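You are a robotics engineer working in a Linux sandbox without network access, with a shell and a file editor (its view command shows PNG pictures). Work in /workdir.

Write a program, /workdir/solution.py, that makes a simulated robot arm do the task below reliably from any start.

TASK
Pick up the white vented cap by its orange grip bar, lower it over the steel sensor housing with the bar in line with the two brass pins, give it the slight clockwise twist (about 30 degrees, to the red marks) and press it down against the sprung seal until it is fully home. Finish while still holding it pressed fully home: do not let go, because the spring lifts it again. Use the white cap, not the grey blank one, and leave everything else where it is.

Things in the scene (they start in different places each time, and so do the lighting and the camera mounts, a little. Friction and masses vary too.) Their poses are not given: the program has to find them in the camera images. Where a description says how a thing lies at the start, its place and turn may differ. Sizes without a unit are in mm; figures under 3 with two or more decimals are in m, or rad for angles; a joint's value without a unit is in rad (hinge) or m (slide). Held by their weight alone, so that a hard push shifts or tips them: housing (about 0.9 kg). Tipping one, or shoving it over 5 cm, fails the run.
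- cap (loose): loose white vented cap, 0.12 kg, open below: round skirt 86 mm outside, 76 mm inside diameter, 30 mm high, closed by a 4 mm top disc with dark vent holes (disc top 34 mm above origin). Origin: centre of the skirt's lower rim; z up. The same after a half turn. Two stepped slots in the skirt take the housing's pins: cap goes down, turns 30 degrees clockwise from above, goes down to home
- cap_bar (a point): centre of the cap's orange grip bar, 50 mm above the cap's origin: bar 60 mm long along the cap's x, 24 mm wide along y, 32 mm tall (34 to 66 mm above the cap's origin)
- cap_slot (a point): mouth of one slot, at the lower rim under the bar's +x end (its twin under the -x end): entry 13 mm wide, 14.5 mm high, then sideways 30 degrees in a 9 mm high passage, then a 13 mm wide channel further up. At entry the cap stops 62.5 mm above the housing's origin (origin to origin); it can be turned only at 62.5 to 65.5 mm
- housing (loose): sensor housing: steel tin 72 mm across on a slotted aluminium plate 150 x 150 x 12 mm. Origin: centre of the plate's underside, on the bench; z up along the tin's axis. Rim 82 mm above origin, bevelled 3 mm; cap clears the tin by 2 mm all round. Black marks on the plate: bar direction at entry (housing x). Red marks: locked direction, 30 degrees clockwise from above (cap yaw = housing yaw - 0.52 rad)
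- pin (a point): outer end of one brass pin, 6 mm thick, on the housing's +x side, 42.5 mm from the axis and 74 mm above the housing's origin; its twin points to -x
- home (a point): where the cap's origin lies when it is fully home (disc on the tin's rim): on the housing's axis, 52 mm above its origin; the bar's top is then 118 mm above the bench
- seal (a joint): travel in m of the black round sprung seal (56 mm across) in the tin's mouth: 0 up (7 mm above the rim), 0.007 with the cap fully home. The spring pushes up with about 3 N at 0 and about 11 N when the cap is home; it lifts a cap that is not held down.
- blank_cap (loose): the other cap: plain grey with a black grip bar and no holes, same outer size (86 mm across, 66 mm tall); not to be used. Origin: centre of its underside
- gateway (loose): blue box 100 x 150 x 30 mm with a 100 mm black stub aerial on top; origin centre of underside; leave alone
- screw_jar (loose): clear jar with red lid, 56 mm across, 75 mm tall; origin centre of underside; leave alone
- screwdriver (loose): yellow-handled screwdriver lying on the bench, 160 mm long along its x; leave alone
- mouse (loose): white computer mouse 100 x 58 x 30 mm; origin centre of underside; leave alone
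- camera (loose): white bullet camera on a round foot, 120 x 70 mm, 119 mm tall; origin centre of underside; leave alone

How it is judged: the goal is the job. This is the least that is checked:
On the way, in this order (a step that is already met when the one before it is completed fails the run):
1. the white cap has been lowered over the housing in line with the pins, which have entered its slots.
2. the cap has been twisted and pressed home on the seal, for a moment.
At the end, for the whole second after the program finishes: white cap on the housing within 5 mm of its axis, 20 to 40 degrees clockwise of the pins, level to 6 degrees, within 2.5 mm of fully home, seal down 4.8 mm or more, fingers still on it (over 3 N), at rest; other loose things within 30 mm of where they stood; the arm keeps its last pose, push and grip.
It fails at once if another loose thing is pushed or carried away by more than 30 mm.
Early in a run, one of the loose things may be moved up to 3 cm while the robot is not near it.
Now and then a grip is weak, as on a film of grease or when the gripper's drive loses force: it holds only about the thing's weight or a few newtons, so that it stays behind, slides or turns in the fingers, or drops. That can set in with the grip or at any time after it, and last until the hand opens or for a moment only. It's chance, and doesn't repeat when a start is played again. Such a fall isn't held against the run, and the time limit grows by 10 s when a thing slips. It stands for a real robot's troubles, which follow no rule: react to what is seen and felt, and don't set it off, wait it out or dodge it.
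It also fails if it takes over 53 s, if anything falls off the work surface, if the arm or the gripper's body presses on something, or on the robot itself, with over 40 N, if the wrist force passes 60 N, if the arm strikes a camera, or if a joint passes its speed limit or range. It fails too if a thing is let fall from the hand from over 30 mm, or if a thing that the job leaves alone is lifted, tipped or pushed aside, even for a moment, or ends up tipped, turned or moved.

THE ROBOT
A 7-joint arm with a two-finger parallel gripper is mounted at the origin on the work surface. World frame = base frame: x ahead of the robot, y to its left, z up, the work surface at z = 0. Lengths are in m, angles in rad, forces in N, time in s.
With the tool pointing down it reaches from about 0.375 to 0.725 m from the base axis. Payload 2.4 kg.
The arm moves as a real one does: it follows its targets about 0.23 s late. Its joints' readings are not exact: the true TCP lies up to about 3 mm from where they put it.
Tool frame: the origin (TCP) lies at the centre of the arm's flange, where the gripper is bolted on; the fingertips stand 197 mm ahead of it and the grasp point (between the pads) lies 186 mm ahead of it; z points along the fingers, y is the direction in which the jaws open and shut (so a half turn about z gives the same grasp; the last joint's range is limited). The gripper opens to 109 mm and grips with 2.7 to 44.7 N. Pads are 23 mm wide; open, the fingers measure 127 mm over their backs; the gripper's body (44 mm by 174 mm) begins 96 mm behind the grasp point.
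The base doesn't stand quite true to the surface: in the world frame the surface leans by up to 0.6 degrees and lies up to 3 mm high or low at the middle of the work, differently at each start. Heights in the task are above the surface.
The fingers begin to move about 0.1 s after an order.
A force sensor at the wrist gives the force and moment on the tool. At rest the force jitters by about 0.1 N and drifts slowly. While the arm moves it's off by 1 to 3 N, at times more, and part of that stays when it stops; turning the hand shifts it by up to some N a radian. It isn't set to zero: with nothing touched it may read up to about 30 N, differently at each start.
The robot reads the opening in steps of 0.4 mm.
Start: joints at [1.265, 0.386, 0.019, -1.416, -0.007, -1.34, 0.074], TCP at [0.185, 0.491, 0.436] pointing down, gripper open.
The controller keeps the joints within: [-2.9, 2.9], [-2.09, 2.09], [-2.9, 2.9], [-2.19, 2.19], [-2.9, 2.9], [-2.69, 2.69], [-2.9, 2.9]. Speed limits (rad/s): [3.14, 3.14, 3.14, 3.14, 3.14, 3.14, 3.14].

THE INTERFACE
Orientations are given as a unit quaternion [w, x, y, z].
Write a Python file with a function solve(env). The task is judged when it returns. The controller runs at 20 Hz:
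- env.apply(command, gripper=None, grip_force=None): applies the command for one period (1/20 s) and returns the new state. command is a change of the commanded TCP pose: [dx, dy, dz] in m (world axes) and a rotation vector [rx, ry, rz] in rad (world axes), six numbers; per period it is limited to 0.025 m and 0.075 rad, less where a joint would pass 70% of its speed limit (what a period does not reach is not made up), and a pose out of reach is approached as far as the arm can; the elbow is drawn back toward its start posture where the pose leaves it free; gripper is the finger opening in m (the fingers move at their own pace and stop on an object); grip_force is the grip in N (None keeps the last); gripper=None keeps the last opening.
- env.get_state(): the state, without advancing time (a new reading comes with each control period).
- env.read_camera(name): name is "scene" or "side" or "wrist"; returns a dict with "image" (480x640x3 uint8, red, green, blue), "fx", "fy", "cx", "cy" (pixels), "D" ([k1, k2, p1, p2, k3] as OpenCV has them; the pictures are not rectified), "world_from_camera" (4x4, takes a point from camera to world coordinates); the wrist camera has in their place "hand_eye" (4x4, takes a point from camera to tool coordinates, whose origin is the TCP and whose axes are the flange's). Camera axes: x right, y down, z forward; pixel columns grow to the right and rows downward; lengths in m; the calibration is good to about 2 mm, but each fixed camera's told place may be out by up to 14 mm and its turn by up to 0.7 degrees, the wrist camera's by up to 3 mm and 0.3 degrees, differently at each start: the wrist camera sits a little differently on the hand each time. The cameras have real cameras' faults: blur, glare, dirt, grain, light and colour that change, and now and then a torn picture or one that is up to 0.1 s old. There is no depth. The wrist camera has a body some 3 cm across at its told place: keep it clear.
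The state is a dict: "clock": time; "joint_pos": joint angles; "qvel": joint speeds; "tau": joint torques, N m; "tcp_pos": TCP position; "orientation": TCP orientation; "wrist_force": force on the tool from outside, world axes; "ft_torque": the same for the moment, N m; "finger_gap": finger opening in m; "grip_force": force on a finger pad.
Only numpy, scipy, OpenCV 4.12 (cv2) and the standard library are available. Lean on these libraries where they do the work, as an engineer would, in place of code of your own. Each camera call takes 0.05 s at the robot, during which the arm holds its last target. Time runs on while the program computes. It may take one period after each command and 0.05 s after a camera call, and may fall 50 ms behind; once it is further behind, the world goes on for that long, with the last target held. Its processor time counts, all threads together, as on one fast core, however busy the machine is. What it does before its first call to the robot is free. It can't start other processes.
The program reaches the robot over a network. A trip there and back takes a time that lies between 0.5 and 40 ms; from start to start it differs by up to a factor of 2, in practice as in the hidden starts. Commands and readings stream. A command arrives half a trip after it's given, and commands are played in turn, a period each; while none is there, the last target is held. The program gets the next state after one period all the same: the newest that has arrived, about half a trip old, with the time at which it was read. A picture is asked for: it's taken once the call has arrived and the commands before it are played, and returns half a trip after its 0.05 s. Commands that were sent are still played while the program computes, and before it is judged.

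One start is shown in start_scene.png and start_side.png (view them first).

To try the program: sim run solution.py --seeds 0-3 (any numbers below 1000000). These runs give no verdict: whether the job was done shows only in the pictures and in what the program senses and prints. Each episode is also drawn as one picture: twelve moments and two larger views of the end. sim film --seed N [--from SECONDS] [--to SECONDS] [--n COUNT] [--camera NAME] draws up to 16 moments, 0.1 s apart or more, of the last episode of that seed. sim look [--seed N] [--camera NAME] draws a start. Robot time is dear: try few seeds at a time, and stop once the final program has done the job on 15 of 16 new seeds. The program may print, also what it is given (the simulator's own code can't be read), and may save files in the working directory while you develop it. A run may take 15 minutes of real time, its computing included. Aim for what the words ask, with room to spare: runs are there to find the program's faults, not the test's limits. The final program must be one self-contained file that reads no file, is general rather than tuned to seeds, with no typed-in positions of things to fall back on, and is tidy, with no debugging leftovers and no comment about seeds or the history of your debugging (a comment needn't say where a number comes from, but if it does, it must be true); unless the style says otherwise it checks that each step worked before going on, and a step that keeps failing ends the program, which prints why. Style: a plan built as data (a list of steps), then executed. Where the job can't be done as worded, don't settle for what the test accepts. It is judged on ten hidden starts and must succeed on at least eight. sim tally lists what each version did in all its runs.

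View /workdir/start_scene.png

View /workdir/start_side.png

```bash
cd /workdir; ls -la; sim --help; sim run --help; sim look --help; sim film --help; nproc; python3 -V
```

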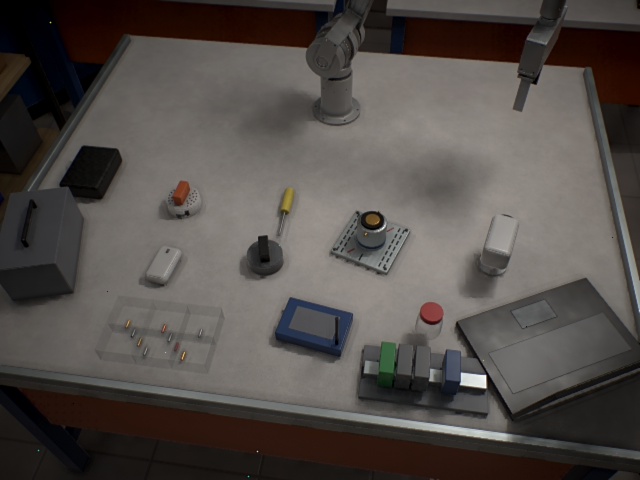

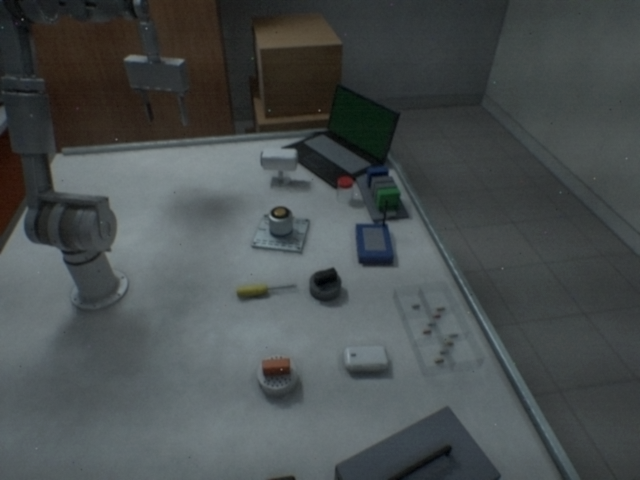

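```text
total 624
drwxr-xr-x  3 agent agent   4096 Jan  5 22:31 .
drwxr-xr-x 23 root  root    4096 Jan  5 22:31 ..
drwxr-xr-x  2 agent agent   4096 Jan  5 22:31 pics
-rw-r--r--  1 agent agent 305160 Jan  1  1970 start_scene.png
-rw-r--r--  1 agent agent 318311 Jan  1  1970 start_side.png
usage: sim [-h] {run,look,film,tally} ...

positional arguments:
  {run,look,film,tally}

options:
  -h, --help            show this help message and exit
usage: sim run [-h] [--seeds SEEDS] [--film] program

positional arguments:
  program

options:
  -h, --help     show this help message and exit
  --seeds SEEDS
  --film
usage: sim look [-h] [--seed SEED] [--camera CAMERA]

options:
  -h, --help       show this help message and exit
  --seed SEED
  --camera CAMERA
usage: sim film [-h] [--seed SEED] [--from START] [--to STOP] [--n N]
                [--camera CAMERA]

options:
  -h, --help       show this help message and exit
  --seed SEED
  --from START
  --to STOP
  --n N
  --camera CAMERA
4
Python 3.13.15
```

```bash
cd /workdir; for s in 1 2 3 4 5 6; do sim look --seed $s --camera scene; done; sim look --seed 1 --camera wrist; ls pics
cat > p0.py <<'E'
import numpy as np
def solve(env):
    np.set_printoptions(precision=4,suppress=True)
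    print(env.get_state())
    for n in ('scene','side','wrist'):
        c=env.read_camera(n); print(n,{k:v for k,v in c.items() if k!='image'})
E
time sim run p0.py --seeds 0
```

```text
picture: /workdir/pics/look_1.png
picture: /workdir/pics/look_2.png
picture: /workdir/pics/look_3.png
picture: /workdir/pics/look_4.png
picture: /workdir/pics/look_5.png
picture: /workdir/pics/look_6.png
picture: /workdir/pics/look_7.png
look_1.png
look_2.png
look_3.png
look_4.png
look_5.png
look_6.png
look_7.png
seed 0: ran (1.47 s)
  peaks (forces smoothed over 0.04 s; joint_speed as a share of its limit): {'wrist_N': 0.01, 'joint_speed': 0.0}
  printed:
    {'clock': 0.0, 'joint_pos': array([ 1.2648,  0.3857,  0.022 , -1.4164, -0.0047, -1.3378,  0.0756]), 'qvel': array([-0.0013, -0.0007, -0.0009,  0.0005,  0.0004,  0.0016,  0.0001]), 'tau': array([ -0.1225, -24.2626,  -1.0631,  10.3828,  -0.3729,  -0.0297,
             0.0135]), 'tcp_pos': array([0.1841, 0.4921, 0.4356]), 'orientation': array([-0.002 ,  0.8223,  0.569 , -0.0005]), 'wrist_force': array([  3.5931,   6.8553, -11.4794]), 'ft_torque': array([ 0.1675, -0.213 , -0.0759]), 'grip_force': 0.0, 'finger_gap': 0.109028}
    scene {'fx': 590.0, 'fy': 590.0, 'cx': 324.4, 'cy': 246.8, 'D': array([0., 0., 0., 0., 0.]), 'world_from_camera': array([[-0.1673,  0.7716, -0.6138,  1.4234],
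           [ 0.9858,  0.1419, -0.0903,  0.1889],
           [ 0.0174, -0.6201, -0.7843,  1.1582],
           [ 0.    ,  0.    ,  0.    ,  1.    ]])}
    side {'fx': 439.7733333333333, 'fy': 439.7733333333333, 'cx': 319.5, 'cy': 239.5, 'D': array([-0.05,  0.06,  0.  ,  0.  ,  0.  ]), 'world_from_camera': array([[ 0.9851, -0.1105,  0.1315,  0.44  ],
           [-0.1718, -0.63  ,  0.7573, -0.8738],
           [-0.0008, -0.7687, -0.6397,  0.8584],
           [ 0.    ,  0.    ,  0.    ,  1.    ]])}
    wrist {'fx': 268.52, 'fy': 287.68, 'cx': 309.06, 'cy': 234.7, 'D': array([0., 0., 0., 0., 0.]), 'hand_eye': array([[-0.0003, -0.9677, -0.2521,  0.0748],
           [ 1.    , -0.0003, -0.0001, -0.0186],
           [-0.    , -0.2521,  0.9677,  0.0217],
           [ 0.    ,  0.    ,  0.    ,  1.    ]])}
1 run

real	0m7.491s
user	0m0.037s
sys	0m0.017s
```

```bash
cd /workdir; python3 -c "
import cv2,numpy as np
I=[cv2.imread(f'pics/look_{i}.png') for i in range(1,8)]
print([i.shape for i in I])
cv2.imwrite('m.png',np.vstack([np.hstack(I[:3]),np.hstack(I[3:6])]))"; ls pics
```

View /workdir/m.png

View /workdir/pics/look_7.png

```text
[(480, 640, 3), (480, 640, 3), (480, 640, 3), (480, 640, 3), (480, 640, 3), (480, 640, 3), (480, 640, 3)]
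look_1.png
look_2.png
look_3.png
look_4.png
look_5.png
look_6.png
look_7.png
```

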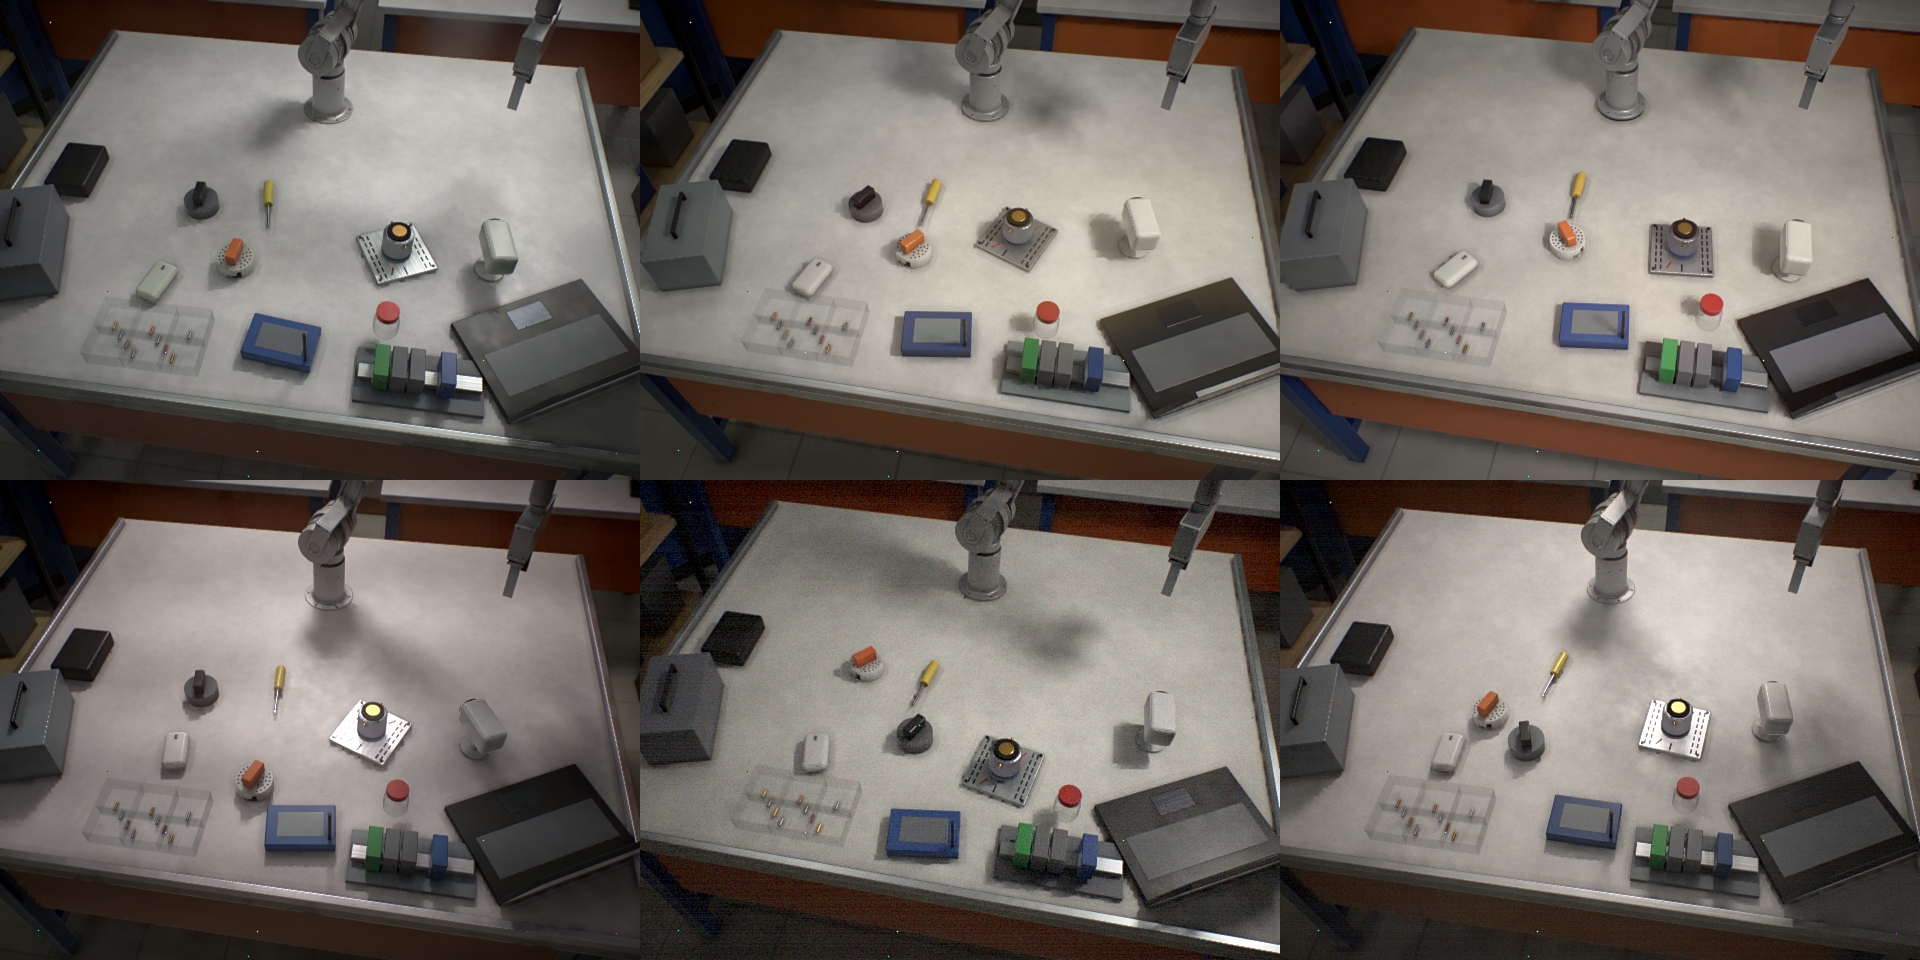

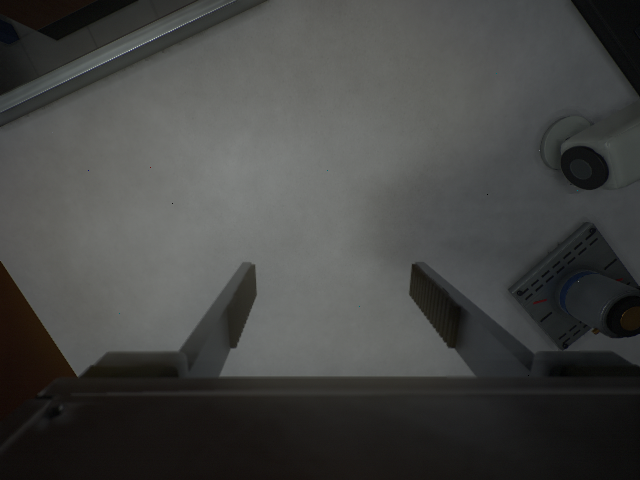

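```bash
cd /workdir; mkdir -p data; cat > p1.py <<'E'
import numpy as np, cv2, pickle, time
from scipy.spatial.transform import Rotation as Rot
def rect(c,T,z,x0,x1,y0,y1,s):
    X,Y=np.meshgrid(np.arange(x0,x1,s),np.arange(y0,y1,s),indexing='ij')
    P=(np.stack([X,Y,np.full_like(X,z)],-1)-T[:3,3])@T[:3,:3]
    u=P[...,0]/P[...,2]*c['fx']+c['cx'];v=P[...,1]/P[...,2]*c['fy']+c['cy']
    return cv2.remap(c['image'],u.astype('f4'),v.astype('f4'),cv2.INTER_LINEAR),X,Y
def solve(env):
    log=[]
    st=env.get_state(); cmd=[st['tcp_pos'].copy(),Rot.from_quat(np.roll(st['orientation'],-1))]
    def snap(n,tag):
        c=env.read_camera(n); c['state']=env.get_state(); c['tag']=tag; log.append(c); return c
    trace=[]
    def go(p,yaw,T):
        R=Rot.from_euler('z',yaw)*Rot.from_euler('x',np.pi)
        dp=np.array(p)-cmd[0]; dr=(R*cmd[1].inv()).as_rotvec(); n=int(T*20)
        s=np.diff((1-np.cos(np.linspace(0,np.pi,n+1)))/2)
        for k in list(s)+[0]*14:
            cmd[0]=cmd[0]+dp*k
            trace.append((cmd[0].copy(),env.apply(np.r_[dp,dr]*k)))
        cmd[1]=R
        print(np.round((trace[-1][1]['tcp_pos']-cmd[0])*1e3,2),np.round(trace[-1][1]['wrist_force'],2),np.round(trace[-1][1]['joint_pos'],2))
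    c=snap('scene','scene'); snap('side','side')
    I,X,Y=rect(c,c['world_from_camera'],0.089,.3,.8,-.5,.5,.002)
    I=np.log(I.astype('f4')+10); g=I.mean(2); w=I[...,0]-I[...,2]
    r=np.hypot(*np.mgrid[-22:23,-22:23])*2
    f=lambda A,a,b:cv2.filter2D(A,-1,((r>=a)&(r<b))/((r>=a)&(r<b)).sum())
    sc=np.minimum(np.minimum(f(g,0,14)-f(g,20,27),f(g,32,42)-f(g,20,27)),f(w,0,14)-f(w,22,40))
    i=np.unravel_index(sc.argmax(),sc.shape); h=np.array([X[i],Y[i]]); print('h',h,sc.max())
    I,X,Y=rect(c,c['world_from_camera'],0.06,.3,.8,-.5,.5,.002)
    H=cv2.cvtColor(cv2.GaussianBlur(I,(0,0),1),cv2.COLOR_RGB2HSV); m=((H[...,0]>5)&(H[...,0]<15)&(H[...,1]>120)).astype('f4')
    sc=f(m,0,25); i=np.unravel_index(sc.argmax(),sc.shape); b=np.array([X[i],Y[i]]); print('b',b,sc.max())
    go([*h,.40],0,2); snap('wrist','h_hi')
    go([*h,.31],0,.8); snap('wrist','h_lo')
    go([*h,.31],1.3,1.5); snap('wrist','h_l')
    go([*h,.31],-1.3,2.9); snap('wrist','h_r')
    go([*h,.38],0,1.5); snap('wrist','h_mid')
    go([*b,.38],0,1.5); snap('wrist','b_hi')
    go([*b,.29],0,.8); snap('wrist','b_lo')
    go([*b,.29],1.0,1.2); snap('wrist','b_l')
    go([*b,.29],-1.6,2.9); snap('wrist','b_r')
    pickle.dump((log,trace),open('data/a_%d.pkl'%int(abs(st['wrist_force'][0])*1e4),'wb'))
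E
time sim run p1.py --seeds 3-5; ls data
```

```text
seed 3: ran (23.44 s, 0.06 s of it while the program computed)
  peaks (forces smoothed over 0.04 s; joint_speed as a share of its limit): {'wrist_N': 1.18, 'joint_speed': 0.4}
  printed:
    h [0.546 0.222] 0.6669779
    b [ 0.576 -0.05 ] 0.6319018
    [1.13 0.97 0.37] [ 3.37 -1.05  0.2 ] [ 0.54  0.58 -0.16 -1.23  0.09 -1.34  0.38]
    [0.51 0.18 0.49] [ 3.06 -0.87  0.48] [ 0.49  0.63 -0.08 -1.4   0.05 -1.12  0.41]
    [ 0.   -0.19  2.07] [3.05 0.2  0.37] [ 0.33  0.58  0.19 -1.45 -0.12 -1.11 -0.76]
    [0.49 0.11 1.18] [ 2.52 -1.05 -0.13] [ 0.58  0.67 -0.24 -1.36  0.16 -1.14  1.62]
    [ 0.39 -0.4   1.76] [ 3.37 -0.65 -0.11] [ 0.38  0.54  0.12 -1.32 -0.07 -1.28  0.5 ]
    [0.3  0.16 1.26] [ 2.98 -0.38  0.06] [-0.05  0.53  0.04 -1.35 -0.02 -1.27 -0.01]
    [0.44 0.5  1.39] [ 3.35 -0.75  0.37] [-0.04  0.61  0.03 -1.49 -0.02 -1.05 -0.01]
    [ 0.   -0.03  1.02] [ 3.38 -0.39  0.27] [-0.15  0.58  0.19 -1.52 -0.12 -1.05 -0.92]
    [0.47 0.06 1.19] [ 2.7  -0.97  0.09] [ 0.13  0.67 -0.26 -1.43  0.18 -1.07  1.43]
seed 4: ran (23.47 s, 0.07 s of it while the program computed)
  peaks (forces smoothed over 0.04 s; joint_speed as a share of its limit): {'wrist_N': 0.85, 'joint_speed': 0.42}
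  printed:
    h [0.5   0.186] 0.3589185
    b [ 0.71  -0.068] 0.7464213
    [ 3.02 -1.06  1.12] [-7.97  1.33 -2.15] [ 0.55  0.47 -0.21 -1.41  0.1  -1.27  0.34]
    [ 2.39 -1.79  0.83] [-7.92  1.   -2.58] [ 0.5   0.53 -0.12 -1.57  0.07 -1.04  0.37]
    [ 1.86 -2.41  2.53] [-7.82 -0.6  -2.48] [ 0.32  0.48  0.15 -1.63 -0.08 -1.03 -0.8 ]
    [ 2.44 -1.82  1.55] [-6.33  1.57 -2.5 ] [ 0.6   0.57 -0.29 -1.54  0.18 -1.06  1.57]
    [ 2.3  -2.36  1.94] [-8.    1.33 -2.5 ] [ 0.37  0.43  0.07 -1.5  -0.03 -1.21  0.45]
    [ 2.2  -2.    1.68] [-7.98  1.06 -2.42] [-0.1   0.85  0.14 -0.74 -0.11 -1.56  0.  ]
    [ 2.24 -2.08  1.76] [-8.28  0.72 -2.27] [-0.1   0.89  0.12 -0.92 -0.1  -1.34  0.01]
    [ 1.79 -3.04  1.14] [-8.56 -0.32 -2.28] [-0.16  0.87  0.26 -0.96 -0.2  -1.34 -0.93]
    [ 2.4  -2.03  1.36] [-5.89  1.59 -2.47] [-0.01  0.93 -0.09 -0.87  0.08 -1.35  1.52]
seed 5: ran (23.39 s, 0.05 s of it while the program computed)
  peaks (forces smoothed over 0.04 s; joint_speed as a share of its limit): {'wrist_N': 1.04, 'joint_speed': 0.41}
  printed:
    h [0.652 0.146] 0.839693
    b [ 0.416 -0.256] 0.9775051
    [2.02 2.37 0.21] [ 2.46 -8.46 -1.63] [ 0.32  0.76 -0.1  -0.9   0.06 -1.49  0.24]
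    [ 2.1  -0.46  0.43] [ 3.46 -8.58 -1.24] [ 0.28  0.79 -0.02 -1.09  0.01 -1.27  0.27]
    [ 1.62 -0.73  1.71] [ 1.76 -8.16 -1.63] [ 0.16  0.75  0.23 -1.14 -0.16 -1.26 -0.92]
    [ 2.06 -0.52  1.11] [ 3.23 -9.86 -1.55] [ 0.34  0.81 -0.16 -1.06  0.12 -1.28  1.51]
    [ 1.88 -1.03  1.92] [ 2.9  -8.48 -1.69] [ 0.19  0.71  0.18 -1.   -0.12 -1.43  0.35]
    [2.68 0.82 1.25] [ 3.   -8.68 -1.51] [-0.44  0.36 -0.04 -1.62  0.02 -1.16 -0.49]
    [ 1.98 -0.48  1.35] [ 2.88 -8.83 -1.43] [-0.45  0.46 -0.04 -1.76  0.02 -0.92 -0.49]
    [ 1.5  -0.38  1.15] [ 1.86 -7.84 -1.57] [-0.57  0.43  0.13 -1.79 -0.07 -0.92 -1.41]
    [ 2.09 -0.58  1.19] [  2.77 -10.1   -1.47] [-0.25  0.53 -0.33 -1.7   0.2  -0.95  0.94]
seed 3 drawn, picture: /workdir/pics/film_4_3.png
seed 4 drawn, picture: /workdir/pics/film_4_4.png
seed 5 drawn, picture: /workdir/pics/film_4_5.png
3 run
a_15476.pkl
a_32467.pkl
a_81147.pkl

real	0m44.926s
user	0m0.052s
sys	0m0.019s
```

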